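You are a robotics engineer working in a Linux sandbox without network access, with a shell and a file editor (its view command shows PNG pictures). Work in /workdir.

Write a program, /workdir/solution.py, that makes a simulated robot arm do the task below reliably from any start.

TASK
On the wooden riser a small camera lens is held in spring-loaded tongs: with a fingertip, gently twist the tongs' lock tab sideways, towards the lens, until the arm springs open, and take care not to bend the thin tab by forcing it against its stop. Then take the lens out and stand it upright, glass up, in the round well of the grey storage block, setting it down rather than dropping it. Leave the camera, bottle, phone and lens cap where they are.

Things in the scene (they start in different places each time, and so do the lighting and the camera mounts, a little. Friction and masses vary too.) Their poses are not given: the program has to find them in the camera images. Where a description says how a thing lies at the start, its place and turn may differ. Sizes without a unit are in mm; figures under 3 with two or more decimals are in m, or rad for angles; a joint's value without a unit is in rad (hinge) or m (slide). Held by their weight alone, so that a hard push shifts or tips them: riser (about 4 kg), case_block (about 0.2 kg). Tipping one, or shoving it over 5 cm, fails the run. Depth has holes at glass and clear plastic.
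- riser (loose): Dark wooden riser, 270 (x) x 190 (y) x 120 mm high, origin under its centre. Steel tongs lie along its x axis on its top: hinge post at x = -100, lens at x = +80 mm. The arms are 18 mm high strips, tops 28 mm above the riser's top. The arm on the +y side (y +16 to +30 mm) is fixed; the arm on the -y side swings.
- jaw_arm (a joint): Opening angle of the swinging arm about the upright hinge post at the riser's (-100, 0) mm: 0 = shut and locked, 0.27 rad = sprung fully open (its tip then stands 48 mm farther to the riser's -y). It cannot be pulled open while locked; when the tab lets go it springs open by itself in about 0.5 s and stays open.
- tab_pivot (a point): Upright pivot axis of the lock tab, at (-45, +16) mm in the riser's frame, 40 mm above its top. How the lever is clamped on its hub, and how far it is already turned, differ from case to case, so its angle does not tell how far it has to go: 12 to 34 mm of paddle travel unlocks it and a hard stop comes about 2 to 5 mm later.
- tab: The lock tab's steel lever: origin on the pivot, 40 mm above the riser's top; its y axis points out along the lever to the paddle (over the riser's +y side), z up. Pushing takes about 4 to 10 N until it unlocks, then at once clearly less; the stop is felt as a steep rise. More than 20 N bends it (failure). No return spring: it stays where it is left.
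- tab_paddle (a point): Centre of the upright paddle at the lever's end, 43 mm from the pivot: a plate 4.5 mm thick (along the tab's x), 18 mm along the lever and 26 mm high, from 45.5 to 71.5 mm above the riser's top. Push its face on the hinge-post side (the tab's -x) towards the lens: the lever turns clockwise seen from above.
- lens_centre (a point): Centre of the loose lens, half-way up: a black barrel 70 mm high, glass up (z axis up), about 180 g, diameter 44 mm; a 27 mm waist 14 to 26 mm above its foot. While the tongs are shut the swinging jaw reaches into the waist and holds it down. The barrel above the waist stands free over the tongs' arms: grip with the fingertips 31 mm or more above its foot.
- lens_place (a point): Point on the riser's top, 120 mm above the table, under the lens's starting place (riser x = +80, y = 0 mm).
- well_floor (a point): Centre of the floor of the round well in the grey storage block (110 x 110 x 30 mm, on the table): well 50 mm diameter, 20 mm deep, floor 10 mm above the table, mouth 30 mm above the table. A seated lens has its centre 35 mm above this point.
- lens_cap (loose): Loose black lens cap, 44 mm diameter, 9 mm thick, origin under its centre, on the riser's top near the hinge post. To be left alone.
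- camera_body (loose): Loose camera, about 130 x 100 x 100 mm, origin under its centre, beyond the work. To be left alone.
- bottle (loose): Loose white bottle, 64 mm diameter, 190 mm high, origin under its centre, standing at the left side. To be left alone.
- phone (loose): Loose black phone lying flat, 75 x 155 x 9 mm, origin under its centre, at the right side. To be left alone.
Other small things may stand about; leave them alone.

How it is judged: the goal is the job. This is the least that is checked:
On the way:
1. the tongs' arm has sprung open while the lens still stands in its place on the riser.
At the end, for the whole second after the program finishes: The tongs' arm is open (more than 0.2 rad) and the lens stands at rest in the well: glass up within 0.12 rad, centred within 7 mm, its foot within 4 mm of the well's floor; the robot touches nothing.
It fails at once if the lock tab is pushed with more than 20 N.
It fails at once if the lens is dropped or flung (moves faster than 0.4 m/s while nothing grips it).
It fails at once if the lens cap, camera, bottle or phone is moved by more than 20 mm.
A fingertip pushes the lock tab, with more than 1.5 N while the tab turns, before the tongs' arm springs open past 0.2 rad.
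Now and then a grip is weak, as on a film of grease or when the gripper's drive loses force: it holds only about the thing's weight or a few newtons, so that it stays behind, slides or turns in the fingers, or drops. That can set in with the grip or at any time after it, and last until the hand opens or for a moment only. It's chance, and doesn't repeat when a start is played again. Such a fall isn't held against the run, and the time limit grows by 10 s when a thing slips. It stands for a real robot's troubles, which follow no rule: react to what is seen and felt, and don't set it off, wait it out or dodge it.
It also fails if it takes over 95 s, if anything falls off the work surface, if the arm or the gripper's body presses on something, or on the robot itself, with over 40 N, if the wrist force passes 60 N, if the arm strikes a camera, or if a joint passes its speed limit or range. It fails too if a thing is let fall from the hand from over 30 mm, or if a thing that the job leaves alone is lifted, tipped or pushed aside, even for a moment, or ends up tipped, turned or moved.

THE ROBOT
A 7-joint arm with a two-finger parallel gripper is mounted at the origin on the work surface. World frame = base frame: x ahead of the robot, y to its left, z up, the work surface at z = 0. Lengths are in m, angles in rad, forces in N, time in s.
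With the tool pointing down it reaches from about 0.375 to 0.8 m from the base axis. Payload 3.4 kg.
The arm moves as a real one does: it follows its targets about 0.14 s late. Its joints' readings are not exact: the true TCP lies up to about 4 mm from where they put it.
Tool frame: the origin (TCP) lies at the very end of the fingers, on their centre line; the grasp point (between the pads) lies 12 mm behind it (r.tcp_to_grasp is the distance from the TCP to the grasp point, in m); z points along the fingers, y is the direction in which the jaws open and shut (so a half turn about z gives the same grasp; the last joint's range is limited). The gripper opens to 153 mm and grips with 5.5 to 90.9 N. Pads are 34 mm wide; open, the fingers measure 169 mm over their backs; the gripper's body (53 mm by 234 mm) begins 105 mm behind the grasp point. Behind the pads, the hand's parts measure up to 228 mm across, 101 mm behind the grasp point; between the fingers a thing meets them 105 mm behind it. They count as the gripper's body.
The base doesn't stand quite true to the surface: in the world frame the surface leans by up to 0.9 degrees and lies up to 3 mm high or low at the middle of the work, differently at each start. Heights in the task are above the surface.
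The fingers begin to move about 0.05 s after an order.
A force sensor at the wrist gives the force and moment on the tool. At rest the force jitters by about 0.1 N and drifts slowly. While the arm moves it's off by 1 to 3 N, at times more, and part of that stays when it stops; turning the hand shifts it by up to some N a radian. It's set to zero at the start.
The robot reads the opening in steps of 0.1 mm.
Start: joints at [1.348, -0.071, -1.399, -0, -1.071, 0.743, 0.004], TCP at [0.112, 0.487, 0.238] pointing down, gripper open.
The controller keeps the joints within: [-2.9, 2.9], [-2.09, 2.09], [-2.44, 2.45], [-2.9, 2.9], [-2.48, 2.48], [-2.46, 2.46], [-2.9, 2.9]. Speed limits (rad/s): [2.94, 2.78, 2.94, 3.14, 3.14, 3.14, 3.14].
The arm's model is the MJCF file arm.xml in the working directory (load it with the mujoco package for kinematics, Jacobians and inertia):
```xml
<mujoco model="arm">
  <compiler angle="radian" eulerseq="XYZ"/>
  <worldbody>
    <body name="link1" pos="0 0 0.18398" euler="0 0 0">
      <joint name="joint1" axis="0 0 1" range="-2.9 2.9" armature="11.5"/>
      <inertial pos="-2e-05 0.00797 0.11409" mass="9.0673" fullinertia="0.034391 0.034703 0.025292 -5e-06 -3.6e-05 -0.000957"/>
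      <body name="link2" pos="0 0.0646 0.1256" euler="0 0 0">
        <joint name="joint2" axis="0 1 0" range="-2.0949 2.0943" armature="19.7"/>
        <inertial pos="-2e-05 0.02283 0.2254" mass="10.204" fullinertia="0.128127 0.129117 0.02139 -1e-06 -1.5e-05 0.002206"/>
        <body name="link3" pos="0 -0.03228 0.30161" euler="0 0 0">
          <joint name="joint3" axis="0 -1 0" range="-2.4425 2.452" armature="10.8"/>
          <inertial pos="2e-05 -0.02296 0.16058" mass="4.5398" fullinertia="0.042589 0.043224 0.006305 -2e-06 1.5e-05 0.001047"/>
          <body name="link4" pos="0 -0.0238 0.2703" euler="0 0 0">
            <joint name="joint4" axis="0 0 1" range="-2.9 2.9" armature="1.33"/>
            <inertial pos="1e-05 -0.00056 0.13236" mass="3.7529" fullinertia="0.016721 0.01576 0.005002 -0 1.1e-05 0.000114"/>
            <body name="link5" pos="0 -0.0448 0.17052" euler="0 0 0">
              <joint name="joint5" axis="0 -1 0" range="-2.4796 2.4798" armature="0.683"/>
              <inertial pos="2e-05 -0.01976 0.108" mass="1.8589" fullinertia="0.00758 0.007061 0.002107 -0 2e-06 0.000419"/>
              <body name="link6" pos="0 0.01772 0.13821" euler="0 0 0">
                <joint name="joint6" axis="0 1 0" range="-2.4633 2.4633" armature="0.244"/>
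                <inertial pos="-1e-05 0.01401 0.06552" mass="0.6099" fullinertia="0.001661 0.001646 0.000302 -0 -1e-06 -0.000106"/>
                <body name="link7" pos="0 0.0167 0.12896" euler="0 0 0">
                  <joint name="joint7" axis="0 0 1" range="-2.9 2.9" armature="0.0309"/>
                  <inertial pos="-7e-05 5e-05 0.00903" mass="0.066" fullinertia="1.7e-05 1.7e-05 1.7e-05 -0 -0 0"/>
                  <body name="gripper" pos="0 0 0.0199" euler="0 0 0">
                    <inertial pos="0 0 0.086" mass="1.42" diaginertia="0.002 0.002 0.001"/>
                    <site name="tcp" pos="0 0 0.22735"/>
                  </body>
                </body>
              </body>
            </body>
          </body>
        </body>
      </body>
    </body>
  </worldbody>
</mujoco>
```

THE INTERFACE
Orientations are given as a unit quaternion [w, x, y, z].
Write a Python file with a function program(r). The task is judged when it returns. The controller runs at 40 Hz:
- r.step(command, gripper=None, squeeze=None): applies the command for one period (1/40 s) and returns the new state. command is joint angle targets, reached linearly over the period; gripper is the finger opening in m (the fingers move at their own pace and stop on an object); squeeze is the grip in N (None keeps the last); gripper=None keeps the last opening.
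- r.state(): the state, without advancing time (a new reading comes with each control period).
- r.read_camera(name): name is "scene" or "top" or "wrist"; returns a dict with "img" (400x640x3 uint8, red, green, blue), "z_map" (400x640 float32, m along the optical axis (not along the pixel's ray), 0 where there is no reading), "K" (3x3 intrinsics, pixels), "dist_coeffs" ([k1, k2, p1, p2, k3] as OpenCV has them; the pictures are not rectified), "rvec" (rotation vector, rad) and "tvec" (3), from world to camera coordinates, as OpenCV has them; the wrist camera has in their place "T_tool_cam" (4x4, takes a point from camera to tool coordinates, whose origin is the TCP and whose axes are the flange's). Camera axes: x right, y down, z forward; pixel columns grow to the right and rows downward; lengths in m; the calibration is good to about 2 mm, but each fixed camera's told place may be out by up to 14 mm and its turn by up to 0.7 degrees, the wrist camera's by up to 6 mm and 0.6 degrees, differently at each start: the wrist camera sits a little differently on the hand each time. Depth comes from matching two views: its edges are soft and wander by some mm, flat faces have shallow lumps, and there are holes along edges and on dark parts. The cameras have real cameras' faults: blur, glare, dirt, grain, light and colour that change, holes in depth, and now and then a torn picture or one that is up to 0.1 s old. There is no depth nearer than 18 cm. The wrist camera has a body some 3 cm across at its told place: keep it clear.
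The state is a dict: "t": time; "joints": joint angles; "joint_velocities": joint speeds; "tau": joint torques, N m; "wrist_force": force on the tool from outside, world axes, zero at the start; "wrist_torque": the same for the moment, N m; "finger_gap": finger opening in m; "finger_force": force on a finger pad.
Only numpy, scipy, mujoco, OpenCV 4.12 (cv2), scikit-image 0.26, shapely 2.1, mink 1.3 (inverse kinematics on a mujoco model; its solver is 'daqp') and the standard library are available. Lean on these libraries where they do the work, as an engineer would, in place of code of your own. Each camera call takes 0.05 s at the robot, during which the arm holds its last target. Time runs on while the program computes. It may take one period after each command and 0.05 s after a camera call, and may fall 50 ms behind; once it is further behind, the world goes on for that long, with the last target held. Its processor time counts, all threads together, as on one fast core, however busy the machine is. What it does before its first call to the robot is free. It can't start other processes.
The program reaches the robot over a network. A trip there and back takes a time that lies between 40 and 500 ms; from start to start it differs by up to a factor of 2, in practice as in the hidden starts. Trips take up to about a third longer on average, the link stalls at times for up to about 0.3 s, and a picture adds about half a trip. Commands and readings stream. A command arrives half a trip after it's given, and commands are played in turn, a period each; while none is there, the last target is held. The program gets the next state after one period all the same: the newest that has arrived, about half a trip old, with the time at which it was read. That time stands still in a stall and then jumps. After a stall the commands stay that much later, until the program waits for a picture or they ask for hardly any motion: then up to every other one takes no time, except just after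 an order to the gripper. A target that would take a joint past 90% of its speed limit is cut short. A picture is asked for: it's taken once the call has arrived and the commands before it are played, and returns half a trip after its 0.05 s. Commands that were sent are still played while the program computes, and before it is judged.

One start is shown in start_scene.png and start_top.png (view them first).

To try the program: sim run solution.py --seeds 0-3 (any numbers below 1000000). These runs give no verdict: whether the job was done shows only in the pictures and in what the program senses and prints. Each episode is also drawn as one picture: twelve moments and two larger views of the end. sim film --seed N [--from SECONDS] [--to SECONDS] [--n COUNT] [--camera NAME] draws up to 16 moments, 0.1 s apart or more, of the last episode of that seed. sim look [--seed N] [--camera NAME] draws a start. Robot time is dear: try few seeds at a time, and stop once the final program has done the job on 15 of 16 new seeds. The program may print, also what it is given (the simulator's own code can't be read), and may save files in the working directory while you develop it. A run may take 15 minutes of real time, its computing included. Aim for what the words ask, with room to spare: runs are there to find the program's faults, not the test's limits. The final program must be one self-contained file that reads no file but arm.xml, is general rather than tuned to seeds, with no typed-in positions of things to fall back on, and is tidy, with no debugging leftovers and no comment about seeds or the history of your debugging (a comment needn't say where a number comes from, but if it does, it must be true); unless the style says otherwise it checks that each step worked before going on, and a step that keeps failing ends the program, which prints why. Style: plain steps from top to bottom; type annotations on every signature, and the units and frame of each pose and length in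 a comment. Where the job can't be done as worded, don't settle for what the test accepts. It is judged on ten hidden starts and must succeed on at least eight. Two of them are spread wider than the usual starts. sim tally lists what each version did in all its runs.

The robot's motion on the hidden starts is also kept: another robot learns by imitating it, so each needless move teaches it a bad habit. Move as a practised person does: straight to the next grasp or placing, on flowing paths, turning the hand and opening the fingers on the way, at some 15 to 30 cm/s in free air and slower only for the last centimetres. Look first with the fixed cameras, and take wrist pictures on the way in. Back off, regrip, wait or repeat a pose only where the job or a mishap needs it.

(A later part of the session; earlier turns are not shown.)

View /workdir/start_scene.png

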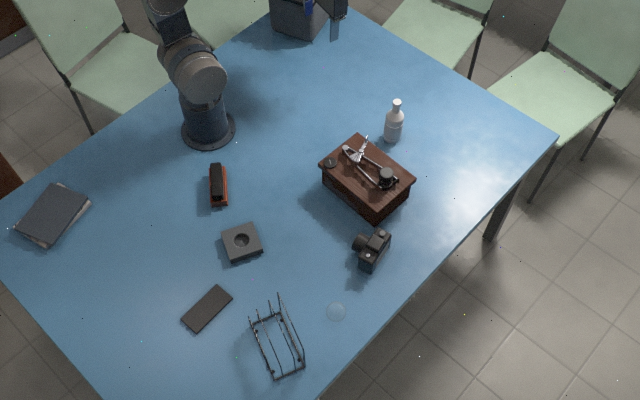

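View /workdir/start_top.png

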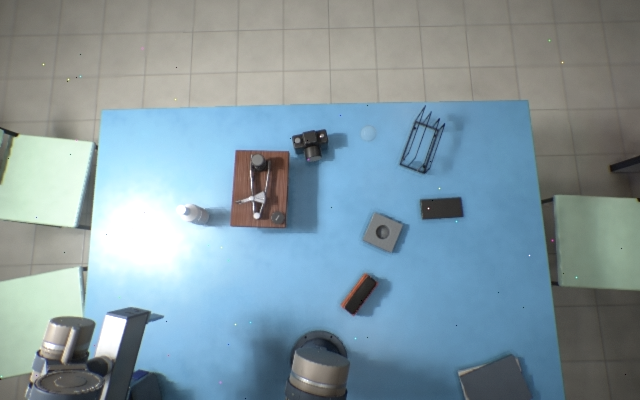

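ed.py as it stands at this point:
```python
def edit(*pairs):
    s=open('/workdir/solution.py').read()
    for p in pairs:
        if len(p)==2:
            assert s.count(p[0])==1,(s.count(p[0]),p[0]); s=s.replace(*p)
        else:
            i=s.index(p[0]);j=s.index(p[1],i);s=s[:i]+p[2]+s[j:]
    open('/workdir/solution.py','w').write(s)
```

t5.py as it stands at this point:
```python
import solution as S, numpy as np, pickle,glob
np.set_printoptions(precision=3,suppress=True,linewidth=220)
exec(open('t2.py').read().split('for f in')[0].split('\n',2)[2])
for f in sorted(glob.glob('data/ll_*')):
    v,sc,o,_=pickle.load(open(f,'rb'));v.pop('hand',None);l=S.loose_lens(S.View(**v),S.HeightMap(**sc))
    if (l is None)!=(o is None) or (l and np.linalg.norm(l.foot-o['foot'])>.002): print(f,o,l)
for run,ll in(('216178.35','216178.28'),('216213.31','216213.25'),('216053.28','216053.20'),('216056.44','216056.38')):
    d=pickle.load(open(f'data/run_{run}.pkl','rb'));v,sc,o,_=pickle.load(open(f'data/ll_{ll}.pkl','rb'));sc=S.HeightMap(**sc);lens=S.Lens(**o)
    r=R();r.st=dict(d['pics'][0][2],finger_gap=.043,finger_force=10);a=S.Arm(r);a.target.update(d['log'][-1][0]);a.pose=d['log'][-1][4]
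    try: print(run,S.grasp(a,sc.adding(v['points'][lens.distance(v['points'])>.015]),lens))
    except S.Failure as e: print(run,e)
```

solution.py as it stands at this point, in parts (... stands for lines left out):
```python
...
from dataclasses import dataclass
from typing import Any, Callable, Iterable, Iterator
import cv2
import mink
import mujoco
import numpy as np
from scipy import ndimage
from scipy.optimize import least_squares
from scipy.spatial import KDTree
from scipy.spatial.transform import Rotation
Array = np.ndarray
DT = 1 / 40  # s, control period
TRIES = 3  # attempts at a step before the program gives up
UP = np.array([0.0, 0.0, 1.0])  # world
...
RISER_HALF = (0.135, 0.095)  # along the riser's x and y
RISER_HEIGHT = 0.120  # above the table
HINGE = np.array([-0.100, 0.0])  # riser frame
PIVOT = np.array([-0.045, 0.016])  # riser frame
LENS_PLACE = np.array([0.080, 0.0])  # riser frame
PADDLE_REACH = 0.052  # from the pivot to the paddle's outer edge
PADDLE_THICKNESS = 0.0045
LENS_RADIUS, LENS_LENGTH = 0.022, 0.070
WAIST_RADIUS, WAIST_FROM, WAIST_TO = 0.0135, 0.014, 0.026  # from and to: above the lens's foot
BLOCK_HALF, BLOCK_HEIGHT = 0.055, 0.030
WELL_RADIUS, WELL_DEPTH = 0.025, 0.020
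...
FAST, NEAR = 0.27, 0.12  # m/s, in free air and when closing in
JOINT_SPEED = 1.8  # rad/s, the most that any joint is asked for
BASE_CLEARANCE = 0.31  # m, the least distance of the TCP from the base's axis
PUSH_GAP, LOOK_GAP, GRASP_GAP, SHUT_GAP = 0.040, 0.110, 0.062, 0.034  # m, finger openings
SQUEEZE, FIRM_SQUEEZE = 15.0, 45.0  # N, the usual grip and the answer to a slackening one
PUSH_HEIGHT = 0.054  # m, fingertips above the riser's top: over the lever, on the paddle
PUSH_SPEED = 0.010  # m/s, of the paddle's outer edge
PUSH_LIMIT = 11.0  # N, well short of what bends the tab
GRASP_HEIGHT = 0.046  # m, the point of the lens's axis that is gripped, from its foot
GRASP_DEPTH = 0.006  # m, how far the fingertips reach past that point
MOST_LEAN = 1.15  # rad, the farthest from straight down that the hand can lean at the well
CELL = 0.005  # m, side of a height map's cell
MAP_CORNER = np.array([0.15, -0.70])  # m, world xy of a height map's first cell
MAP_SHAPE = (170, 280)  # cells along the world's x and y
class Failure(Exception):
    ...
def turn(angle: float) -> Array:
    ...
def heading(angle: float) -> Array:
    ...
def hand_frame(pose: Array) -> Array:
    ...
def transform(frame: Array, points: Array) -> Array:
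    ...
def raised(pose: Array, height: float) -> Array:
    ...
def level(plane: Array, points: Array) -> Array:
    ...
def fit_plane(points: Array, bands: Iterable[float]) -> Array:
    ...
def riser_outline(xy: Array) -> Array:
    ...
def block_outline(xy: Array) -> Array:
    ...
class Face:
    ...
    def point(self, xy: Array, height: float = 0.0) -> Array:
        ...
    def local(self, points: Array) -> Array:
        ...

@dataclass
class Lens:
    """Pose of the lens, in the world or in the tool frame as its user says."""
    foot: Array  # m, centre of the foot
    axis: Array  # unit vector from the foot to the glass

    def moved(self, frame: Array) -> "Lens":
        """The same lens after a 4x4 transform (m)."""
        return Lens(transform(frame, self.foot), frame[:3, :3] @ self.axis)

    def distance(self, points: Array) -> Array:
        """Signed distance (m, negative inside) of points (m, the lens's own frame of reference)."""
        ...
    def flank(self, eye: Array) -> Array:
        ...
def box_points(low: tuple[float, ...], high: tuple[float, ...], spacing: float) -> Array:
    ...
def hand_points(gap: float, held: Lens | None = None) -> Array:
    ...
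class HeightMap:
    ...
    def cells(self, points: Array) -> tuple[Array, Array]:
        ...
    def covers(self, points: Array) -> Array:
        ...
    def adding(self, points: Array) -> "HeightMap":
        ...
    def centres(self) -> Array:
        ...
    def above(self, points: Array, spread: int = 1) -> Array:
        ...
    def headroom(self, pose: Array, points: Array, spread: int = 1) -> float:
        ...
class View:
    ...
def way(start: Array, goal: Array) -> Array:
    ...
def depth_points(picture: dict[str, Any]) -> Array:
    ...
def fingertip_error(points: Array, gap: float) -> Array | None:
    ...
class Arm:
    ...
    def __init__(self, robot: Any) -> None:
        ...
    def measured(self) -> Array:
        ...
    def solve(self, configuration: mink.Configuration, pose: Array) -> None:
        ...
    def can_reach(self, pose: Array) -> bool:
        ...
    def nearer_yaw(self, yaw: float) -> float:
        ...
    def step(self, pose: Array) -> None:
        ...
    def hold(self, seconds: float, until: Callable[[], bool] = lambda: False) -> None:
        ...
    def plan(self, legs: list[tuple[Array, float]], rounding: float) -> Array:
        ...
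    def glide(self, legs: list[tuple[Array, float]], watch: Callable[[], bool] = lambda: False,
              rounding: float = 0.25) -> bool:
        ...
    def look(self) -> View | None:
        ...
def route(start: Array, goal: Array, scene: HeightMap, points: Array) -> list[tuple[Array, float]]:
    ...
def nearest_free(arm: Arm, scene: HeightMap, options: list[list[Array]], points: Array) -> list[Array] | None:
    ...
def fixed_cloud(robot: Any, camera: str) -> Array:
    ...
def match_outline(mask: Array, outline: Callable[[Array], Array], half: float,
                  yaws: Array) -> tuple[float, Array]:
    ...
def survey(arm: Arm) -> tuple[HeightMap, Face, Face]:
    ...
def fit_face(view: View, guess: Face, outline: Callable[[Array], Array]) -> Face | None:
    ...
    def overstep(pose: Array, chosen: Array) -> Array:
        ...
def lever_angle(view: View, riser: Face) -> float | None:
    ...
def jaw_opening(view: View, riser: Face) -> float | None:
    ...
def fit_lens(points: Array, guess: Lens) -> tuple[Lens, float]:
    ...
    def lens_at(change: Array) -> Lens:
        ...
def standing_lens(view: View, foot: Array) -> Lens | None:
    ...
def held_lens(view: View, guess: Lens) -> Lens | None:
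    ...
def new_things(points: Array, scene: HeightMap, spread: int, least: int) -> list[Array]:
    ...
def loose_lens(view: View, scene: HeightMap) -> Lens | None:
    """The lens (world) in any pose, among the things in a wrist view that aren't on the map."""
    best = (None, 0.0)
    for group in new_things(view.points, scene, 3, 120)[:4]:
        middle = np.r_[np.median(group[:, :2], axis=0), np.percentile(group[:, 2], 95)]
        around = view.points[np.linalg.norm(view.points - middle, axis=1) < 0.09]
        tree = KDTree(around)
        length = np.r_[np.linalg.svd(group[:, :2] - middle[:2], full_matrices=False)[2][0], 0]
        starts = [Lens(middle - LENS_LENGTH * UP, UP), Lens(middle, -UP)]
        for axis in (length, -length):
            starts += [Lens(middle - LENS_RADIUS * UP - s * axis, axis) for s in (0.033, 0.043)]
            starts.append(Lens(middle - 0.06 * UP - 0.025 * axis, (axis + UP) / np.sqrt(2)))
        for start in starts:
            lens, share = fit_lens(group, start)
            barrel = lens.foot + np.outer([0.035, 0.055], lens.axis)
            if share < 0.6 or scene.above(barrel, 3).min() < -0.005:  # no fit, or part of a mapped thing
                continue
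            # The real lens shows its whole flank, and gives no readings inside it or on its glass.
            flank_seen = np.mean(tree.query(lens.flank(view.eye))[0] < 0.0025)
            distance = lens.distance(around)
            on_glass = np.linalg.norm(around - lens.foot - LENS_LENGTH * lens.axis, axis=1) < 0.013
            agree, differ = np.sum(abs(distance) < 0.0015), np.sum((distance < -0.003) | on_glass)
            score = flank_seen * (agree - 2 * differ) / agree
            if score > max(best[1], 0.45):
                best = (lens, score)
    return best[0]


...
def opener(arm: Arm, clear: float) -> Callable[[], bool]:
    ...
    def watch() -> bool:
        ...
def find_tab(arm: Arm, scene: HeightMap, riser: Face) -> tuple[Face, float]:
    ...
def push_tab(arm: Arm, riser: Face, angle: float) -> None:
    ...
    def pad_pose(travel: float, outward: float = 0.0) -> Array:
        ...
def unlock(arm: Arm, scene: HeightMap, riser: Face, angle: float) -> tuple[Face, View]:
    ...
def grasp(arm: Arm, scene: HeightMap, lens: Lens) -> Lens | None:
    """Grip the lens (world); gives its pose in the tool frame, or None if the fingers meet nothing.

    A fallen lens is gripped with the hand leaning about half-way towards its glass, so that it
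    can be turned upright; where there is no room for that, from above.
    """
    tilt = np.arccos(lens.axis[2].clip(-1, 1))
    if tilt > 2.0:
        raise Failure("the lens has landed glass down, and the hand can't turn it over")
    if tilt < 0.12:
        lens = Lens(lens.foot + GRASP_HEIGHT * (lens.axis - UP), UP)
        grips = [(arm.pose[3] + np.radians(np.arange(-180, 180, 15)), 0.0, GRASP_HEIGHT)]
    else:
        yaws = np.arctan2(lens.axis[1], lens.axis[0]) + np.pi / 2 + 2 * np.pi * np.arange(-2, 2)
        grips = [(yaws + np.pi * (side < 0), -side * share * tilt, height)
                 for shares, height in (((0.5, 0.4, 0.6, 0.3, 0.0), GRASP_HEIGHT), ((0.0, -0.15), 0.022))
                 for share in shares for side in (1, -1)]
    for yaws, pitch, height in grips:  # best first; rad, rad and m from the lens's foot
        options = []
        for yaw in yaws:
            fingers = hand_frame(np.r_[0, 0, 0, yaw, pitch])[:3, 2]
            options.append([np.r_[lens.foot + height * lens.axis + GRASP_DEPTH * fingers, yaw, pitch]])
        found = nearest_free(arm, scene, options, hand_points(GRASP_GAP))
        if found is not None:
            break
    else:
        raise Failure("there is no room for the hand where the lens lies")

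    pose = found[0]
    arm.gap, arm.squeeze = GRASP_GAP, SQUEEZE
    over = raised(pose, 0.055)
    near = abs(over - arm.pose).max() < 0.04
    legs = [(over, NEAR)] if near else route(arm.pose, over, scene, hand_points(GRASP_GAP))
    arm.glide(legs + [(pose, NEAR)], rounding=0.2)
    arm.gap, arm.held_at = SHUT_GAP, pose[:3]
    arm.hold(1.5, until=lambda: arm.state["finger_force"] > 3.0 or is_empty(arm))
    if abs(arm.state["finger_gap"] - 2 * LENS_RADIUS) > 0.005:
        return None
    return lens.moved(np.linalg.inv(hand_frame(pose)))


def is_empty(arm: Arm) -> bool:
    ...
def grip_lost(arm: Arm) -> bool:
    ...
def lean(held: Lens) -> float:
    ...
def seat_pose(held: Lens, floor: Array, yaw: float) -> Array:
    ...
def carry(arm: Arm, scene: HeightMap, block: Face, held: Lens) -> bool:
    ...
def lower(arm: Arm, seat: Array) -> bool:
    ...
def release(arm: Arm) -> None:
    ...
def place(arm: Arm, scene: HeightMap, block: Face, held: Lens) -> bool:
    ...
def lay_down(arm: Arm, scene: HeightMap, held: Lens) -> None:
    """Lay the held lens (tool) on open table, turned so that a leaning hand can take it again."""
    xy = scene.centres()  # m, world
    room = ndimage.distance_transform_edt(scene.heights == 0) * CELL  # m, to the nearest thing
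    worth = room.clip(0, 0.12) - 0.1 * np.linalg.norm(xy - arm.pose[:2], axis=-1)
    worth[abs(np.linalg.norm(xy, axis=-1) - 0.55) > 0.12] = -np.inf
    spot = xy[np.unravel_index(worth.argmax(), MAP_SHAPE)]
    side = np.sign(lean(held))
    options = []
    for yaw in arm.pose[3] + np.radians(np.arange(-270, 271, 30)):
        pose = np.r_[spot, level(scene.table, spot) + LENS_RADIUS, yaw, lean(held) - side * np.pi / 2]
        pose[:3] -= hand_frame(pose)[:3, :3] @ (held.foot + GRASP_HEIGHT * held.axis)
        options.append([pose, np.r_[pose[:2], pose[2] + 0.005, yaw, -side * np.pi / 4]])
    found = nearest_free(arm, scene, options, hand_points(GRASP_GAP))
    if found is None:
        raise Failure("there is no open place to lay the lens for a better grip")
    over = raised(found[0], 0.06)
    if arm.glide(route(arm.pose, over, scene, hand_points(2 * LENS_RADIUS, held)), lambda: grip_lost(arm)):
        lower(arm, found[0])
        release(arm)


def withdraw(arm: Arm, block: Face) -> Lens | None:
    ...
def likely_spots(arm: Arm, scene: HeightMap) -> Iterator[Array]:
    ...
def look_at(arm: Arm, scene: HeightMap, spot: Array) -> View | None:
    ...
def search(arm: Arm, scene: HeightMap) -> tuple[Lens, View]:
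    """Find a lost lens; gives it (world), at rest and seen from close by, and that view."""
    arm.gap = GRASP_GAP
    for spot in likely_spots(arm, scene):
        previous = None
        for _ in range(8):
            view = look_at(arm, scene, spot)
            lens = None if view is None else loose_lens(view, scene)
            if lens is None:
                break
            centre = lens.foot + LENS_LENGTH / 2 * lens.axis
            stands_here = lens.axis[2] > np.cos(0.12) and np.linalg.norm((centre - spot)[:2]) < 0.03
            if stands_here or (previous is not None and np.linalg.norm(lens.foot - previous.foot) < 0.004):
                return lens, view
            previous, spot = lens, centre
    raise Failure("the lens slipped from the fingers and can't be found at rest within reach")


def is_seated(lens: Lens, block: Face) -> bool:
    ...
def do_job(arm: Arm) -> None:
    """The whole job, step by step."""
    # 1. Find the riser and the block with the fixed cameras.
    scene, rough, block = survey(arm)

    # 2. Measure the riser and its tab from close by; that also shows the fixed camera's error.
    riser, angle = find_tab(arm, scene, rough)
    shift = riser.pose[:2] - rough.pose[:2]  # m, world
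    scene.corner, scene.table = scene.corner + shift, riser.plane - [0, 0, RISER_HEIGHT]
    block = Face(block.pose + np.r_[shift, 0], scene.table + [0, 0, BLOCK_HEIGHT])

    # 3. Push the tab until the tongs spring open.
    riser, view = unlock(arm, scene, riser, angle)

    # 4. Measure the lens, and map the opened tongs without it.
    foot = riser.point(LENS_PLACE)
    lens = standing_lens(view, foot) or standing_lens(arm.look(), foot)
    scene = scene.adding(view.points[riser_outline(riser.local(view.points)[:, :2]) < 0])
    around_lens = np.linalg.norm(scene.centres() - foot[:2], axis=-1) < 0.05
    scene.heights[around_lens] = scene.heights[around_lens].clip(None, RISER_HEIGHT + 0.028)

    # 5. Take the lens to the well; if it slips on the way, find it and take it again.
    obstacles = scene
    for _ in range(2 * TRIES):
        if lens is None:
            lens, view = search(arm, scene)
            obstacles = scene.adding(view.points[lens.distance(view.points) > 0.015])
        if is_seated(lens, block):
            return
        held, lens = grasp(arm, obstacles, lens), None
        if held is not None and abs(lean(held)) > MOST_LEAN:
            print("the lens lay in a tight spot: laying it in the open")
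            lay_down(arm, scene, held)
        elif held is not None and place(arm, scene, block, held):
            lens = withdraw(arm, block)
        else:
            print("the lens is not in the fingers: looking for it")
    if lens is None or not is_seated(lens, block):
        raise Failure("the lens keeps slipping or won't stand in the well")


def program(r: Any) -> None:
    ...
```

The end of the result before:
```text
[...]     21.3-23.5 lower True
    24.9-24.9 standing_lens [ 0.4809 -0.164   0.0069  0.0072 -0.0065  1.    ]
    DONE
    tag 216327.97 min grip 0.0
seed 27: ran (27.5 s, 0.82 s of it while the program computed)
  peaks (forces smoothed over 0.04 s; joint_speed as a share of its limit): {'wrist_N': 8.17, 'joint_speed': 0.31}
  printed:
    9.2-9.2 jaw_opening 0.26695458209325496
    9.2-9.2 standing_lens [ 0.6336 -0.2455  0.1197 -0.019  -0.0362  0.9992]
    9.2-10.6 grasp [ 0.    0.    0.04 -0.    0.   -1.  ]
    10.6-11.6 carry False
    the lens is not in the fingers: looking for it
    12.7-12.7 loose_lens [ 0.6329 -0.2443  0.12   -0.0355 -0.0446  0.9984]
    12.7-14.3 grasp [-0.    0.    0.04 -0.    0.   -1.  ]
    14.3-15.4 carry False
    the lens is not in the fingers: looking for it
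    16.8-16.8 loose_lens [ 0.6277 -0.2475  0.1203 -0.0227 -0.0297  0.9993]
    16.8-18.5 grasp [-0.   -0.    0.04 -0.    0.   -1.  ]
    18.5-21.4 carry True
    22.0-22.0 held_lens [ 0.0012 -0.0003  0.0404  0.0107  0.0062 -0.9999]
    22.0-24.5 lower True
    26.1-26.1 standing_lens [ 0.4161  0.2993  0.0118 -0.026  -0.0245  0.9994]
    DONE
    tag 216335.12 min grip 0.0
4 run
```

```bash
cd /workdir; python - <<'E'
from ed import edit
edit(
("            barrel = lens.foot + np.outer","                continue","            if share < 0.6 or scene.above(lens.centre()[None], 3)[0] < -0.015:  # no fit, or in a mapped thing\n"),
("    def moved(self",'''    def centre(self) -> Array:
        """The point (m) half-way up the axis."""
        return self.foot + LENS_LENGTH / 2 * self.axis

    def moved(self'''),
("centre = lens.foot + LENS_LENGTH / 2 * lens.axis","centre = lens.centre()"),
("    if tilt > 2.0:","    else:\n        yaws =",'''    any_yaw = arm.pose[3] + np.radians(np.arange(-180, 180, 15))
    if tilt < 0.12:
        lens = Lens(lens.foot + GRASP_HEIGHT * (lens.axis - UP), UP)
        grips = [(any_yaw, 0.0, GRASP_HEIGHT)]
    elif tilt > np.pi - 0.12:
        grips = [(any_yaw, -np.pi / 4, 0.028)]
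'''),
("    can be turned upright; where there is no room for that, from above.\n","    can be turned upright; where there is no room for that, from above. One that stands on its\n    glass is gripped so that it can be laid on its side.\n"),
("the lens lay in a tight spot: laying it in the open","the lens can't be stood up from this grip: laying it in the open"),
)
E
python t5.py
cat > x_inv.py <<'E'

_g=grasp;_c=[0]
def grasp(arm,scene,lens):
    _c[0]+=1
    if _c[0]==1: lens=Lens(lens.foot+LENS_LENGTH*lens.axis,-lens.axis)   # pretend it stands on its glass
    return _g(arm,scene,lens)
E
python mkdev.py x_inv.py; sim run dev.py --seeds 28-29 | grep -v drawn
```

```text
data/ll_216170.23.pkl {'foot': array([ 0.783, -0.05 ,  0.051]), 'axis': array([-0.985, -0.173, -0.018])} None
216178.35 Lens(foot=array([-0.022,  0.   , -0.005]), axis=array([ 1.   , -0.   , -0.026]))
216213.31 Lens(foot=array([-0.022,  0.   , -0.006]), axis=array([1.   , 0.   , 0.005]))
216053.28 Lens(foot=array([-0.041,  0.   ,  0.016]), axis=array([ 0.882,  0.   , -0.47 ]))
216056.44 Lens(foot=array([-0.046,  0.   , -0.006]), axis=array([ 1.   , -0.   ,  0.009]))
seed 28: ran (35.18 s, 0.76 s of it while the program computed)
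  peaks (forces smoothed over 0.04 s; joint_speed as a share of its limit): {'wrist_N': 5.9, 'joint_speed': 0.56}
  printed:
    7.9-7.9 jaw_opening 0.2644449985952153
    7.9-7.9 standing_lens [ 0.6115  0.2932  0.1229 -0.019  -0.0281  0.9994]
    7.9-10.2 grasp [-0.0191  0.0002 -0.0264  0.6835 -0.0083  0.7299]
    the lens can't be stood up from this grip: laying it in the open
    14.3-16.7 lower True
    19.2-19.2 loose_lens [ 0.2101  0.4579  0.0206 -0.6393  0.7688  0.0141]
    19.8-19.8 loose_lens [ 0.2111  0.4578  0.0214 -0.6388  0.7693  0.0156]
    19.8-25.5 grasp [-0.0323 -0.      0.0268  0.7016  0.     -0.7126]
    25.5-29.0 carry True
    29.5-29.5 held_lens [-0.0305 -0.0012  0.0285  0.7102  0.0155 -0.7039]
    29.5-32.1 lower True
    33.7-33.7 standing_lens [ 0.5856 -0.1754  0.012  -0.0322  0.0223  0.9992]
    DONE
    tag 216441.34 min grip -1
seed 29: ran (13.04 s, 0.33 s of it while the program computed)
  peaks (forces smoothed over 0.04 s; joint_speed as a share of its limit): {'wrist_N': 7.15, 'joint_speed': 0.4}
  printed:
    9.2-9.2 jaw_opening 0.26090858784591886
    9.2-9.2 standing_lens [ 0.5854  0.281   0.1154 -0.0008 -0.0045  1.    ]
    9.2-11.6 grasp [-0.0197 -0.     -0.0259  0.7039  0.0006  0.7103]
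    the lens can't be stood up from this grip: laying it in the open
    STOPPED there is no open place to lay the lens for a better grip
    tag 216408.80 min grip -1
2 run
```

```bash
cd /workdir; python - <<'E'
from ed import edit
edit(
("    xy = scene.centres()  # m, world\n","    over = raised(found[0], 0.06)",'''    spots = scene.centres()[::12, ::12].reshape(-1, 2)  # m, world
    room = CELL * ndimage.distance_transform_edt(scene.heights == 0)[::12, ::12].ravel()  # m, to any thing
    worth = room.clip(0, 0.12) - 0.1 * np.linalg.norm(spots - arm.pose[:2], axis=1)
    handy = (abs(np.linalg.norm(spots, axis=1) - 0.55) < 0.12) & (spots[:, 0] > MAP_CORNER[0] + 0.22)
    side = np.sign(lean(held))
    for spot in spots[handy][np.argsort(-worth[handy])][:12]:
        options = []
        for yaw in arm.pose[3] + np.radians(np.arange(-270, 271, 30)):
            pose = np.r_[spot, level(scene.table, spot) + LENS_RADIUS, yaw, lean(held) - side * np.pi / 2]
            pose[:3] -= hand_frame(pose)[:3, :3] @ (held.foot + GRASP_HEIGHT * held.axis)
            next_grip = np.r_[pose[:2], pose[2] + 0.005, yaw, -side * np.pi / 4]
            options.append([pose, next_grip])
        found = nearest_free(arm, scene, options, hand_points(GRASP_GAP))
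        if found is not None:
            break
    else:
        raise Failure("there is no open place to lay the lens for a better grip")
'''))
E
python mkdev.py x_inv.py; sim run dev.py --seeds 29 | grep -v drawn; cat solution.py | head -560; awk 'length>115' solution.py
```

```text
seed 29: ran (34.22 s, 1.08 s of it while the program computed)
  peaks (forces smoothed over 0.04 s; joint_speed as a share of its limit): {'wrist_N': 7.01, 'joint_speed': 0.45}
  printed:
    9.3-9.3 jaw_opening 0.2595519885627736
    9.3-9.3 standing_lens [ 0.5857  0.2815  0.1155 -0.0034 -0.0089  1.    ]
    9.3-11.7 grasp [-0.0196  0.     -0.026   0.7003 -0.0004  0.7138]
    the lens can't be stood up from this grip: laying it in the open
    15.2-17.5 lower True
    19.9-19.9 loose_lens [ 0.4944 -0.0482  0.0213  0.7446  0.6674 -0.0053]
    20.5-20.5 loose_lens [ 0.495  -0.0486  0.022   0.7462  0.6658  0.0034]
    20.5-25.6 grasp [-0.0325 -0.      0.0266  0.7059  0.     -0.7083]
    25.6-28.5 carry True
    28.9-28.9 held_lens [-0.0304 -0.      0.0291  0.7043 -0.0076 -0.7099]
    28.9-31.4 lower True
    32.8-32.8 standing_lens [ 0.4646 -0.352   0.0154  0.0064  0.0472  0.9989]
    DONE
    tag 216507.94 min grip -1
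1 run
"""Unlock the tongs with a fingertip, take the lens out and stand it in the block's well.

Units are m, rad, N and s. Frames:
  world  the robot's base: x ahead, y left, z up
  tool   origin at the fingers' end (TCP), z along the fingers, y across the jaws
  riser  origin at the centre of the riser's top, x towards the lens, z up
A hand pose is [x, y, z, yaw, pitch]: the TCP in the world, the heading of the tool's -y axis,
and the turn about the tool's y axis away from pointing straight down.
A flat pose is [x, y, yaw] in the world. A plane [a, b, c] is z = a x + b y + c in the world.
"""
from dataclasses import dataclass
from typing import Any, Callable, Iterable, Iterator

import cv2
import mink
import mujoco
import numpy as np
from scipy import ndimage
from scipy.optimize import least_squares
from scipy.spatial import KDTree
from scipy.spatial.transform import Rotation

Array = np.ndarray

DT = 1 / 40  # s, control period
TRIES = 3  # attempts at a step before the program gives up
UP = np.array([0.0, 0.0, 1.0])  # world

# The things (m).
RISER_HALF = (0.135, 0.095)  # along the riser's x and y
RISER_HEIGHT = 0.120  # above the table
HINGE = np.array([-0.100, 0.0])  # riser frame
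PIVOT = np.array([-0.045, 0.016])  # riser frame
LENS_PLACE = np.array([0.080, 0.0])  # riser frame
PADDLE_REACH = 0.052  # from the pivot to the paddle's outer edge
PADDLE_THICKNESS = 0.0045
LENS_RADIUS, LENS_LENGTH = 0.022, 0.070
WAIST_RADIUS, WAIST_FROM, WAIST_TO = 0.0135, 0.014, 0.026  # from and to: above the lens's foot
BLOCK_HALF, BLOCK_HEIGHT = 0.055, 0.030
WELL_RADIUS, WELL_DEPTH = 0.025, 0.020

# The hand's work.
FAST, NEAR = 0.27, 0.12  # m/s, in free air and when closing in
JOINT_SPEED = 1.8  # rad/s, the most that any joint is asked for
BASE_CLEARANCE = 0.31  # m, the least distance of the TCP from the base's axis
PUSH_GAP, LOOK_GAP, GRASP_GAP, SHUT_GAP = 0.040, 0.110, 0.062, 0.034  # m, finger openings
SQUEEZE, FIRM_SQUEEZE = 15.0, 45.0  # N, the usual grip and the answer to a slackening one
PUSH_HEIGHT = 0.054  # m, fingertips above the riser's top: over the lever, on the paddle
PUSH_SPEED = 0.010  # m/s, of the paddle's outer edge
PUSH_LIMIT = 11.0  # N, well short of what bends the tab
GRASP_HEIGHT = 0.046  # m, the point of the lens's axis that is gripped, from its foot
GRASP_DEPTH = 0.006  # m, how far the fingertips reach past that point
MOST_LEAN = 1.15  # rad, the farthest from straight down that the hand can lean at the well

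CELL = 0.005  # m, side of a height map's cell
MAP_CORNER = np.array([0.15, -0.70])  # m, world xy of a height map's first cell
MAP_SHAPE = (170, 280)  # cells along the world's x and y


class Failure(Exception):
    """A step that keeps failing; the message says why."""


# ---------------------------------------------------------------- geometry

def turn(angle: float) -> Array:
    """2x2 anticlockwise rotation by angle (rad)."""
    return np.array([[np.cos(angle), -np.sin(angle)], [np.sin(angle), np.cos(angle)]])


def heading(angle: float) -> Array:
    """Unit xy vector at angle (rad) from the x axis."""
    return np.array([np.cos(angle), np.sin(angle)])


def hand_frame(pose: Array) -> Array:
    """4x4 transform from tool to world (m) for a hand pose."""
    frame = np.eye(4)
    frame[:3, :3] = Rotation.from_euler("ZXY", [pose[3] - np.pi / 2, np.pi, pose[4]]).as_matrix()
    frame[:3, 3] = pose[:3]
    return frame


def transform(frame: Array, points: Array) -> Array:
    """Apply a 4x4 transform to points (m)."""
    return points @ frame[:3, :3].T + frame[:3, 3]


def raised(pose: Array, height: float) -> Array:
    """The hand pose moved up by height (m, world)."""
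    return pose + [0, 0, height, 0, 0]


def level(plane: Array, points: Array) -> Array:
    """The plane's z (m, world) at the points' xy (m, world)."""
    return points[..., :2] @ plane[:2] + plane[2]


def fit_plane(points: Array, bands: Iterable[float]) -> Array:
    """The near-level plane through most of the points (m, world), fitted in narrowing bands (m)."""
    points = points[::len(points) // 4000 + 1]
    plane = np.array([0, 0, np.median(points[:, 2])])
    for band in bands:
        near = points[abs(points[:, 2] - level(plane, points)) < band]
        plane = np.linalg.lstsq(np.c_[near[:, :2], np.ones(len(near))], near[:, 2], rcond=None)[0]
    return plane


def riser_outline(xy: Array) -> Array:
    """Signed distance (m, negative inside) of xy (m, riser frame) from the riser's top face."""
    return (abs(xy) - RISER_HALF).max(axis=-1)


def block_outline(xy: Array) -> Array:
    """Signed distance (m, negative inside) of xy (m, from the well's centre) from the block's top."""
    return np.maximum(abs(xy).max(axis=-1) - BLOCK_HALF, WELL_RADIUS - np.linalg.norm(xy, axis=-1))


@dataclass
class Face:
    """The top face of the riser or of the block."""
    pose: Array  # flat pose of its centre, world
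    plane: Array  # world

    def point(self, xy: Array, height: float = 0.0) -> Array:
        """World point (m) at xy (m, the face's frame) and height (m) above the face."""
        world = self.pose[:2] + turn(self.pose[2]) @ xy
        return np.r_[world, level(self.plane, world) + height]

    def local(self, points: Array) -> Array:
        """World points (m) in the face's frame, z being the height above it."""
        xy = (points[:, :2] - self.pose[:2]) @ turn(self.pose[2])
        return np.c_[xy, points[:, 2] - level(self.plane, points)]


@dataclass
class Lens:
    """Pose of the lens, in the world or in the tool frame as its user says."""
    foot: Array  # m, centre of the foot
    axis: Array  # unit vector from the foot to the glass

    def centre(self) -> Array:
        """The point (m) half-way up the axis."""
        return self.foot + LENS_LENGTH / 2 * self.axis

    def moved(self, frame: Array) -> "Lens":
        """The same lens after a 4x4 transform (m)."""
        return Lens(transform(frame, self.foot), frame[:3, :3] @ self.axis)

    def distance(self, points: Array) -> Array:
        """Signed distance (m, negative inside) of points (m, the lens's own frame of reference)."""
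        along = (points - self.foot) @ self.axis
        across = np.linalg.norm(points - self.foot - along[:, None] * self.axis, axis=1)
        parts = []
        for radius, start, end in ((LENS_RADIUS, 0, WAIST_FROM), (WAIST_RADIUS, 0, LENS_LENGTH),
                                   (LENS_RADIUS, WAIST_TO, LENS_LENGTH)):
            side, cap = across - radius, np.maximum(start - along, along - end)
            parts.append(np.hypot(side.clip(0), cap.clip(0)) + np.minimum(np.maximum(side, cap), 0))
        return np.min(parts, axis=0)

    def flank(self, eye: Array) -> Array:
        """Points (m) on the barrel's and the foot's sides that face eye (m, the same frame)."""
        across = np.linalg.svd(self.axis[None])[2][1:]
        normals = heading(np.linspace(0, 2 * np.pi, 32, endpoint=False)).T @ across
        sight = (eye - self.foot) / np.linalg.norm(eye - self.foot)
        normals = normals[normals @ sight > 0.5 * (normals @ sight).max()]
        along = np.arange(0.030, LENS_LENGTH, 0.004)
        along = along if self.axis[2] > 0.9 else np.r_[0.003, 0.007, 0.011, along]
        return (self.foot + along[:, None, None] * self.axis + LENS_RADIUS * normals).reshape(-1, 3)


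def box_points(low: tuple[float, ...], high: tuple[float, ...], spacing: float) -> Array:
    """Points at most spacing (m) apart that fill the box between two corners (m)."""
    axes = [np.linspace(a, b, int(np.ceil((b - a) / spacing)) + 1) for a, b in zip(low, high)]
    return np.stack(np.meshgrid(*axes), axis=-1).reshape(-1, 3)


def hand_points(gap: float, held: Lens | None = None) -> Array:
    """Points (m, tool) of the hand at an opening (m), with any held lens (tool).

    The body, camera and wrist are drawn larger than they are, to keep them well clear.
    """
    finger = box_points((-0.017, gap / 2, -0.110), (0.017, gap / 2 + 0.008, 0), 0.009)
    parts = [finger, finger * [1, -1, 1],
             box_points((-0.040, -0.130, -0.120), (0.040, 0.130, -0.106), 0.014),
             box_points((-0.115, -0.050, -0.220), (-0.045, 0.020, -0.175), 0.020),
             box_points((-0.075, -0.075, -0.400), (0.075, 0.075, -0.220), 0.040)]
    if held is not None:
        around = held.foot + box_points((-0.07,) * 3, (0.07,) * 3, 0.010)
        parts.append(around[held.distance(around) < 0.006])
    return np.vstack(parts)


@dataclass
class HeightMap:
    """How high things stand on the table."""
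    heights: Array  # m above the table, MAP_SHAPE cells
    corner: Array  # m, world xy of the first cell
    table: Array  # plane, world

    def cells(self, points: Array) -> tuple[Array, Array]:
        """Row and column of the cell nearest to each point (m, world)."""
        index = np.rint((points[:, :2] - self.corner) / CELL).astype(int)
        return index[:, 0].clip(0, MAP_SHAPE[0] - 1), index[:, 1].clip(0, MAP_SHAPE[1] - 1)

    def covers(self, points: Array) -> Array:
        """Which of the points (m, world) lie over the map."""
        index = (points[:, :2] - self.corner) / CELL
        return ((index > 0) & (index < MAP_SHAPE)).all(axis=1)

    def adding(self, points: Array) -> "HeightMap":
        """A map that also holds the points (m, world)."""
        heights, points = self.heights.copy(), points[self.covers(points)]
        np.maximum.at(heights, self.cells(points), points[:, 2] - level(self.table, points))
        return HeightMap(heights, self.corner, self.table)

    def centres(self) -> Array:
        """World xy (m) of every cell."""
        return self.corner + CELL * np.stack(np.indices(MAP_SHAPE), axis=-1)

    def above(self, points: Array, spread: int = 1) -> Array:
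        """Height (m) of points (m, world) over the highest thing in spread x spread cells."""
        heights = ndimage.maximum_filter(self.heights, spread) if spread > 1 else self.heights
        return points[:, 2] - level(self.table, points) - heights[self.cells(points)]

    def headroom(self, pose: Array, points: Array, spread: int = 1) -> float:
        """How far (m) tool points (m) at a hand pose could sink before touching something."""
        return float(self.above(transform(hand_frame(pose), points), spread).min())


# ---------------------------------------------------------------- the arm

@dataclass
class View:
    """A wrist picture's depth."""
    points: Array  # m, world: what is seen beyond the fingertips
    close: Array  # m, tool: what is seen around the fingertips, the fingers included
    eye: Array  # m, world: the camera's place


def way(start: Array, goal: Array) -> Array:
    """Hand poses along the straight way between two, bowed outwards where it passes near the base."""
    poses = np.linspace(start, goal, 25)
    radius = np.linalg.norm(poses[:, :2], axis=1, keepdims=True)
    poses[:, :2] *= np.maximum(1, BASE_CLEARANCE / radius)
    return poses


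def depth_points(picture: dict[str, Any]) -> Array:
    """One point (m, camera frame) per pixel, zero where there is no reading."""
    depth = picture["z_map"]
    coarse = np.stack(np.meshgrid(np.arange(1.5, depth.shape[1], 4), np.arange(1.5, depth.shape[0], 4)), -1)
    rays = cv2.undistortPoints(coarse.reshape(-1, 1, 2), picture["K"], picture["dist_coeffs"])
    rays = cv2.resize(rays.reshape(coarse.shape), depth.shape[::-1])
    return np.dstack([rays * depth[..., None], depth])


def fingertip_error(points: Array, gap: float) -> Array | None:
    """How far (m, tool) the pads, open by gap (m), are seen from where they are.

    points (m, tool) come from the wrist camera's told mount. None if a pad isn't seen.
    """
    pad_end = -0.0035  # m, tool z at which a pad's depth readings typically run out
    points = points[(points[:, 2] < 0.010) & (abs(points[:, 0]) < 0.030)]
    errors = []
    for side in (1, -1):
        finger = points[abs(side * points[:, 1] - gap / 2 - 0.002) < 0.012]
        shaft = finger[finger[:, 2] < -0.012]
        if len(shaft) < 200:
            return None
        near_edge = np.percentile(shaft[:, 0], 5)
        pad_y = np.median(shaft[shaft[:, 0] > near_edge + 0.004, 1])
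        pad = finger[(abs(finger[:, 1] - pad_y) < 0.0015) & (finger[:, 0] > near_edge + 0.005)
                     & (finger[:, 0] < near_edge + 0.027) & (finger[:, 2] > -0.025)]
        if len(pad) < 40:
            return None
        errors.append([near_edge + 0.0155, pad_y - side * gap / 2, np.percentile(pad[:, 2], 95) - pad_end])
    errors = np.array(errors)
    if np.ptp(errors[:, :2], axis=0).max() > 0.004:
        return None
    return np.r_[errors[:, :2].mean(axis=0), errors[:, 2].max()]  # holes only ever shorten a pad


class Arm:
    """Streams hand poses to the robot and takes wrist pictures."""

    def __init__(self, robot: Any) -> None:
        self.robot = robot
        self.state = robot.state()
        model = mujoco.MjModel.from_xml_path("arm.xml")
        self.target = mink.Configuration(model, self.state["joints"])
        self.scratch = mink.Configuration(model)
        self.reach = mink.FrameTask("tcp", "site", position_cost=1.0, orientation_cost=0.5)
        self.posture = mink.PostureTask(model, cost=[0, 0, 0, 0.002, 0.002, 0, 0])
        self.posture.set_target(self.state["joints"])
        self.limits = [mink.ConfigurationLimit(model, min_distance_from_limits=0.08)]
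        hand = self.measured()
        self.pose = np.r_[hand[:3, 3], np.arctan2(-hand[1, 1], -hand[0, 1]), 0.0]  # last hand pose sent
        self.gap = self.state["finger_gap"]  # m, opening asked for
        self.squeeze = SQUEEZE  # N
        self.held_at = self.pose[:3]  # m, world: the TCP when the lens was last felt in the fingers
        self.camera_error: Array | None = None  # m, tool: error of the wrist camera's told place

    def measured(self) -> Array:
        """4x4 transform from tool to world (m), by the joints' readings."""
        self.scratch.update(self.state["joints"])
        return self.scratch.get_transform_frame_to_world("tcp", "site").as_matrix()

    def solve(self, configuration: mink.Configuration, pose: Array) -> None:
        """Move a configuration to a nearby hand pose."""
        self.reach.set_target(mink.SE3.from_matrix(hand_frame(pose)))
        for _ in range(2):
            speed = mink.solve_ik(configuration, [self.reach, self.posture], DT, "daqp",
                                  damping=1e-4, limits=self.limits)
            configuration.integrate_inplace(speed, DT)

    def can_reach(self, pose: Array) -> bool:
        """Whether the joints get to a hand pose without a jump, the hand keeping clear of the arm."""
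        if np.linalg.norm(pose[:2]) < BASE_CLEARANCE:
            return False
        hand = box_points((-0.10, -0.12, -0.23), (0.03, 0.12, 0), 0.06)  # m, tool
        self.scratch.update(self.target.q)
        for between in way(self.pose, pose):
            before = self.scratch.q
            self.solve(self.scratch, between)
            joints = self.scratch.data.xpos[:6]  # m, world: the base and the first five links' origins
            links = np.linspace(joints[:-1], joints[1:], 7).reshape(-1, 3)
            clearance = KDTree(links).query(transform(hand_frame(between), hand))[0].min()
            room = (self.scratch.model.jnt_range[:, 1] - abs(self.scratch.q)).min()  # rad, to a joint's end
            if abs(self.scratch.q - before).max() > 0.4 or clearance < 0.11 or room < 0.1:
                return False
        return bool(np.linalg.norm(self.reach.compute_error(self.scratch)) < 0.001)

    def nearer_yaw(self, yaw: float) -> float:
        """Of the yaws (rad, world) a half turn apart, which set the jaws alike, the nearest to the hand's."""
        return yaw + np.pi * round((self.pose[3] - yaw) / np.pi)

    def step(self, pose: Array) -> None:
        """Send a hand pose for one period, or spread it over more if a joint would be too fast."""
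        before = self.target.q
        self.solve(self.target, pose)
        self.pose = pose
        periods = 1 + int(abs(self.target.q - before).max() / (JOINT_SPEED * DT))
        for joints in np.linspace(before, self.target.q, periods + 1)[1:]:
            self.state = self.robot.step(joints, self.gap, self.squeeze)

    def hold(self, seconds: float, until: Callable[[], bool] = lambda: False) -> None:
        """Keep the pose for some seconds, or until a condition holds."""
        for _ in range(round(seconds / DT)):
            self.step(self.pose)
            if until():
                return

    def plan(self, legs: list[tuple[Array, float]], rounding: float) -> Array:
        """Hand poses, one a period, through (hand pose, speed in m/s) legs.

        Each corner, the start and the stop are blended over 2 x rounding (s).
        """
        poses, times = [self.pose], [0.0]
        for pose, speed in legs:
            change = pose - poses[-1]
            seconds = max(np.linalg.norm(change[:3]) / speed, abs(change[3]) / 1.3 + abs(change[4]) / 0.7)
            poses.append(pose)
            times.append(times[-1] + seconds + 1e-6)
        clock = np.arange(-rounding, times[-1] + rounding + DT, DT)
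        path = np.stack([np.interp(clock, times, column) for column in np.transpose(poses)], axis=1)
        box = np.ones(round(rounding / DT))
        return ndimage.convolve1d(path, np.convolve(box, box) / len(box) ** 2, axis=0, mode="nearest")[2:-1]

    def glide(self, legs: list[tuple[Array, float]], watch: Callable[[], bool] = lambda: False,
              rounding: float = 0.25) -> bool:
        """Follow the plan through legs. If watch, asked every period, says True: brake and give False."""
        path = self.plan(legs, rounding)
        for index, pose in enumerate(path):
            self.step(pose)
            if watch():
                for ahead in index + np.cumsum(np.linspace(0.9, 0, 10)):
                    self.step(np.array([np.interp(ahead, range(len(path)), column) for column in path.T]))
                return False
        return True

    def look(self) -> View | None:
        """Take a wrist picture. The first to show both pads corrects the camera's place; None until then."""
        self.hold(0.15)
        picture = self.robot.read_camera("wrist")
        self.state = self.robot.state()
        seen = picture["z_map"] > 0
        tool = transform(picture["T_tool_cam"], depth_points(picture))
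        if self.camera_error is None:
            self.camera_error = fingertip_error(tool[seen], self.state["finger_gap"])
            if self.camera_error is None:
                return None
        tool -= self.camera_error
        own = ndimage.maximum_filter(seen & (tool[..., 2] < 0.004), 9)
        hand = self.measured()
        eye = transform(hand, picture["T_tool_cam"][:3, 3] - self.camera_error)
        return View(transform(hand, tool[seen & ~own]), tool[seen & (tool[..., 2] < 0.075)], eye)


def route(start: Array, goal: Array, scene: HeightMap, points: Array) -> list[tuple[Array, float]]:
    """Legs of the straight way between hand poses, arched so that tool points (m) clear the scene."""
    margin = 0.030  # m, above things
    wide = HeightMap(ndimage.maximum_filter(scene.heights, 5), scene.corner, scene.table)
    poses = way(start, goal)
    lowest = np.array([pose[2] + max(0.0, margin - wide.headroom(pose, points)) for pose in poses])
    bends = [0]  # of a string pulled taut over the lowest heights allowed
    while bends[-1] < len(poses) - 1:
        rises = lowest[bends[-1] + 1:] - lowest[bends[-1]]
        bends.append(bends[-1] + 1 + int(np.argmax(rises / np.arange(1, len(rises) + 1))))
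    poses[:, 2] = np.interp(range(len(poses)), bends, lowest[bends])
    return [(poses[0], FAST * 0.7)] + [(pose, FAST) for pose in poses[1:]] + [(goal, FAST * 0.7)]


def nearest_free(arm: Arm, scene: HeightMap, options: list[list[Array]], points: Array) -> list[Array] | None:
    """Of options, each some hand poses, the least turned whose poses are all free and in reach."""
    for poses in sorted(options, key=lambda option: abs(option[0][3] - arm.pose[3])):
        if all(scene.headroom(pose, points) > 0 for pose in poses) and all(map(arm.can_reach, poses)):
            return poses
    return None


# ---------------------------------------------------------------- seeing

def fixed_cloud(robot: Any, camera: str) -> Array:
    """Points (m, world) that a fixed camera sees over the mapped part of the table."""
    picture = robot.read_camera(camera)
    points = depth_points(picture)[picture["z_map"] > 0]
    points = (points - np.ravel(picture["tvec"])) @ cv2.Rodrigues(picture["rvec"])[0]
    on_map = (points[:, :2] > MAP_CORNER) & (points[:, :2] < MAP_CORNER + CELL * np.array(MAP_SHAPE))
    return points[on_map.all(axis=1) & (points[:, 2] > -0.08)]


def match_outline(mask: Array, outline: Callable[[Array], Array], half: float,
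                  yaws: Array) -> tuple[float, Array]:
    """Score (1 is perfect) and flat pose (world) of an outline's best fit to a mask of map cells.

    half (m) bounds the outline's radius; yaws (rad) are the turns to try.
    """
    size = round((half + 0.02) / CELL)
    grid = CELL * np.stack(np.mgrid[-size:size + 1, -size:size + 1], axis=-1)
    best = (-np.inf, np.zeros(3))
    for yaw in yaws:
        distance = outline(grid @ turn(yaw))
        kernel = np.where(distance < 0, 1.0, -1.0 * (distance < 0.025)) / (distance < 0).sum()
        scores = cv2.filter2D(mask.astype(np.float32), -1, kernel.astype(np.float32),
                              borderType=cv2.BORDER_CONSTANT)
        cell = np.unravel_index(scores.argmax(), MAP_SHAPE)
        if scores[cell] > best[0]:
            best = (float(scores[cell]), np.r_[MAP_CORNER + CELL * np.array(cell), yaw])
    return best


def survey(arm: Arm) -> tuple[HeightMap, Face, Face]:
    """Map the table with a fixed camera, and find the riser's and the block's tops roughly."""
    for camera in ("top", "top", "scene", "scene"):
        points = fixed_cloud(arm.robot, camera)
        table = fit_plane(points, (0.03, 0.015, 0.008, 0.008))
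        is_hand = (np.linalg.norm(points[:, :2] - arm.pose[:2], axis=1) < 0.2) & (points[:, 2] > 0.15)
        scene = HeightMap(np.zeros(MAP_SHAPE), MAP_CORNER, table).adding(points[~is_hand])
        heights = scene.heights = ndimage.grey_closing(scene.heights, 2)
        heights[heights < 0.010] = 0  # m: lower lumps are the depth's noise
        riser_score, riser_pose = match_outline(abs(heights - RISER_HEIGHT - 0.015) < 0.03, riser_outline,
                                                0.17, np.radians(np.arange(-90, 90, 5)))
        block_score, block_pose = match_outline(abs(heights - BLOCK_HEIGHT) < 0.011, block_outline,
                                                0.08, np.radians(np.arange(0, 90, 10)))
        if riser_score > 0.6 and block_score > 0.5:
            riser = Face(riser_pose, table + [0, 0, RISER_HEIGHT])
            # The lens, at the +x end, stands higher than the hinge at the other.
            ends = [scene.above(riser.point(side * LENS_PLACE)[None], 9)[0] for side in (1, -1)]
            if ends[0] > ends[1] + 0.005:
                riser.pose[2] -= np.copysign(np.pi, riser.pose[2])
            return scene, riser, Face(block_pose, table + [0, 0, BLOCK_HEIGHT])
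    raise Failure("the fixed cameras don't show both the riser and the storage block")


def fit_face(view: View, guess: Face, outline: Callable[[Array], Array]) -> Face | None:
    """Refine a top face of known outline in a wrist view. None if it doesn't fit."""
    local = guess.local(view.points)
    distance = outline(local[:, :2])
    on_top = view.points[(distance < 0) & (abs(local[:, 2]) < 0.015)]
    if len(on_top) < 1000:
        return None
    plane = fit_plane(on_top, (0.008, 0.004, 0.002, 0.002))

    # Where each ray crosses the face's plane, it either ends on the face or passes beside it.
    points = view.points[distance < 0.15]
    height = points[:, 2] - level(plane, points)
    eye_height = view.eye[2] - level(plane, view.eye)
    crossing = view.eye[:2] + (points[:, :2] - view.eye[:2]) * (eye_height / (eye_height - height))[:, None]
    keep = height < 0.003
    crossing, side = crossing[keep], np.where(height[keep] > -0.004, 1, -1)

    def overstep(pose: Array, chosen: Array) -> Array:
        """How far (m) the chosen crossings lie on the wrong side of the outline at a flat pose."""
        return side[chosen] * outline((crossing[chosen] - pose[:2]) @ turn(pose[2]))

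    pose = guess.pose
    for band, scale in ((0.030, 0.004), (0.006, 0.001)):
        chosen = np.flatnonzero(abs(overstep(pose, np.arange(len(side)))) < band)
        if len(chosen) < 300:
            return None
        chosen = chosen[::len(chosen) // 3000 + 1]
        pose = least_squares(lambda p: (overstep(p, chosen) + 0.0015).clip(0), pose, loss="soft_l1",
                             f_scale=scale, x_scale=[1, 1, 10], max_nfev=25).x
    return Face(pose, plane) if np.mean(overstep(pose, chosen) > 0.002) < 0.06 else None


def lever_angle(view: View, riser: Face) -> float | None:
    """Direction (rad, riser frame) from the pivot to the paddle. None if the paddle isn't seen."""
    local = riser.local(view.points)
    offset = local[(local[:, 2] > 0.056) & (local[:, 2] < 0.078), :2] - PIVOT
    paddle = offset[(abs(np.linalg.norm(offset, axis=1) - 0.044) < 0.016) & (offset[:, 1] > 0)]
    return float(np.median(np.arctan2(paddle[:, 1], paddle[:, 0]))) if len(paddle) > 25 else None


def jaw_opening(view: View, riser: Face) -> float | None:
    """Opening (rad) of the tongs' swinging arm. None if it isn't seen."""
    shut_offset = 0.027  # m, of the shut arm's outer half from the riser's x axis
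    local = riser.local(view.points)
    offset = local[(abs(local[:, 2] - 0.026) < 0.005) & (local[:, 1] < -0.024), :2] - HINGE
    radius = np.linalg.norm(offset, axis=1)
    opening = -np.arctan2(offset[:, 1], offset[:, 0]) - np.arcsin((shut_offset / radius).clip(0, 1))
    opening = opening[(radius > 0.10) & (radius < 0.20) & (opening < 0.4)]
    return float(np.median(opening)) if len(opening) > 25 else None


def fit_lens(points: Array, guess: Lens) -> tuple[Lens, float]:
    """Fit the lens to points (m, the guess's frame); also gives the share of points on its surface."""
    points = points[::len(points) // 500 + 1]
    across = np.linalg.svd(guess.axis[None])[2][1:]
    pivot = guess.foot + GRASP_HEIGHT * guess.axis

    def lens_at(change: Array) -> Lens:
        """The guess shifted by change[:3] (m) and tilted by change[3:] (rad)."""
        axis = guess.axis + change[3:] @ across
        axis /= np.linalg.norm(axis)
        return Lens(pivot + change[:3] - GRASP_HEIGHT * axis, axis)

    change = np.zeros(5)
    for scale in (0.003, 0.0007):
        change = least_squares(lambda c: lens_at(c).distance(points), change, loss="cauchy",
                               f_scale=scale, x_scale=[1, 1, 1, 30, 30], max_nfev=15).x
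    lens = lens_at(change)
    return lens, float(np.mean(abs(lens.distance(points)) < 0.0015))


def standing_lens(view: View, foot: Array) -> Lens | None:
    """The lens (world) if it stands upright with its foot near foot (m, world)."""
    offset = view.points - foot
    points = view.points[(np.linalg.norm(offset[:, :2], axis=1) < 0.034) & (abs(offset[:, 2] - 0.058) < 0.022)]
    if len(points) < 150:
        return None
    lens, share = fit_lens(points, Lens(foot, UP))
    return lens if share > 0.6 and lens.axis[2] > np.cos(0.12) else None


def held_lens(view: View, guess: Lens) -> Lens | None:
    """The lens (tool) between the fingers, wherever it has slid or turned from guess (tool)."""
    points = view.close[(abs(view.close[:, 1]) < 0.018) & (abs(view.close[:, 0]) < 0.06)]
    best = (None, 0.0)
```

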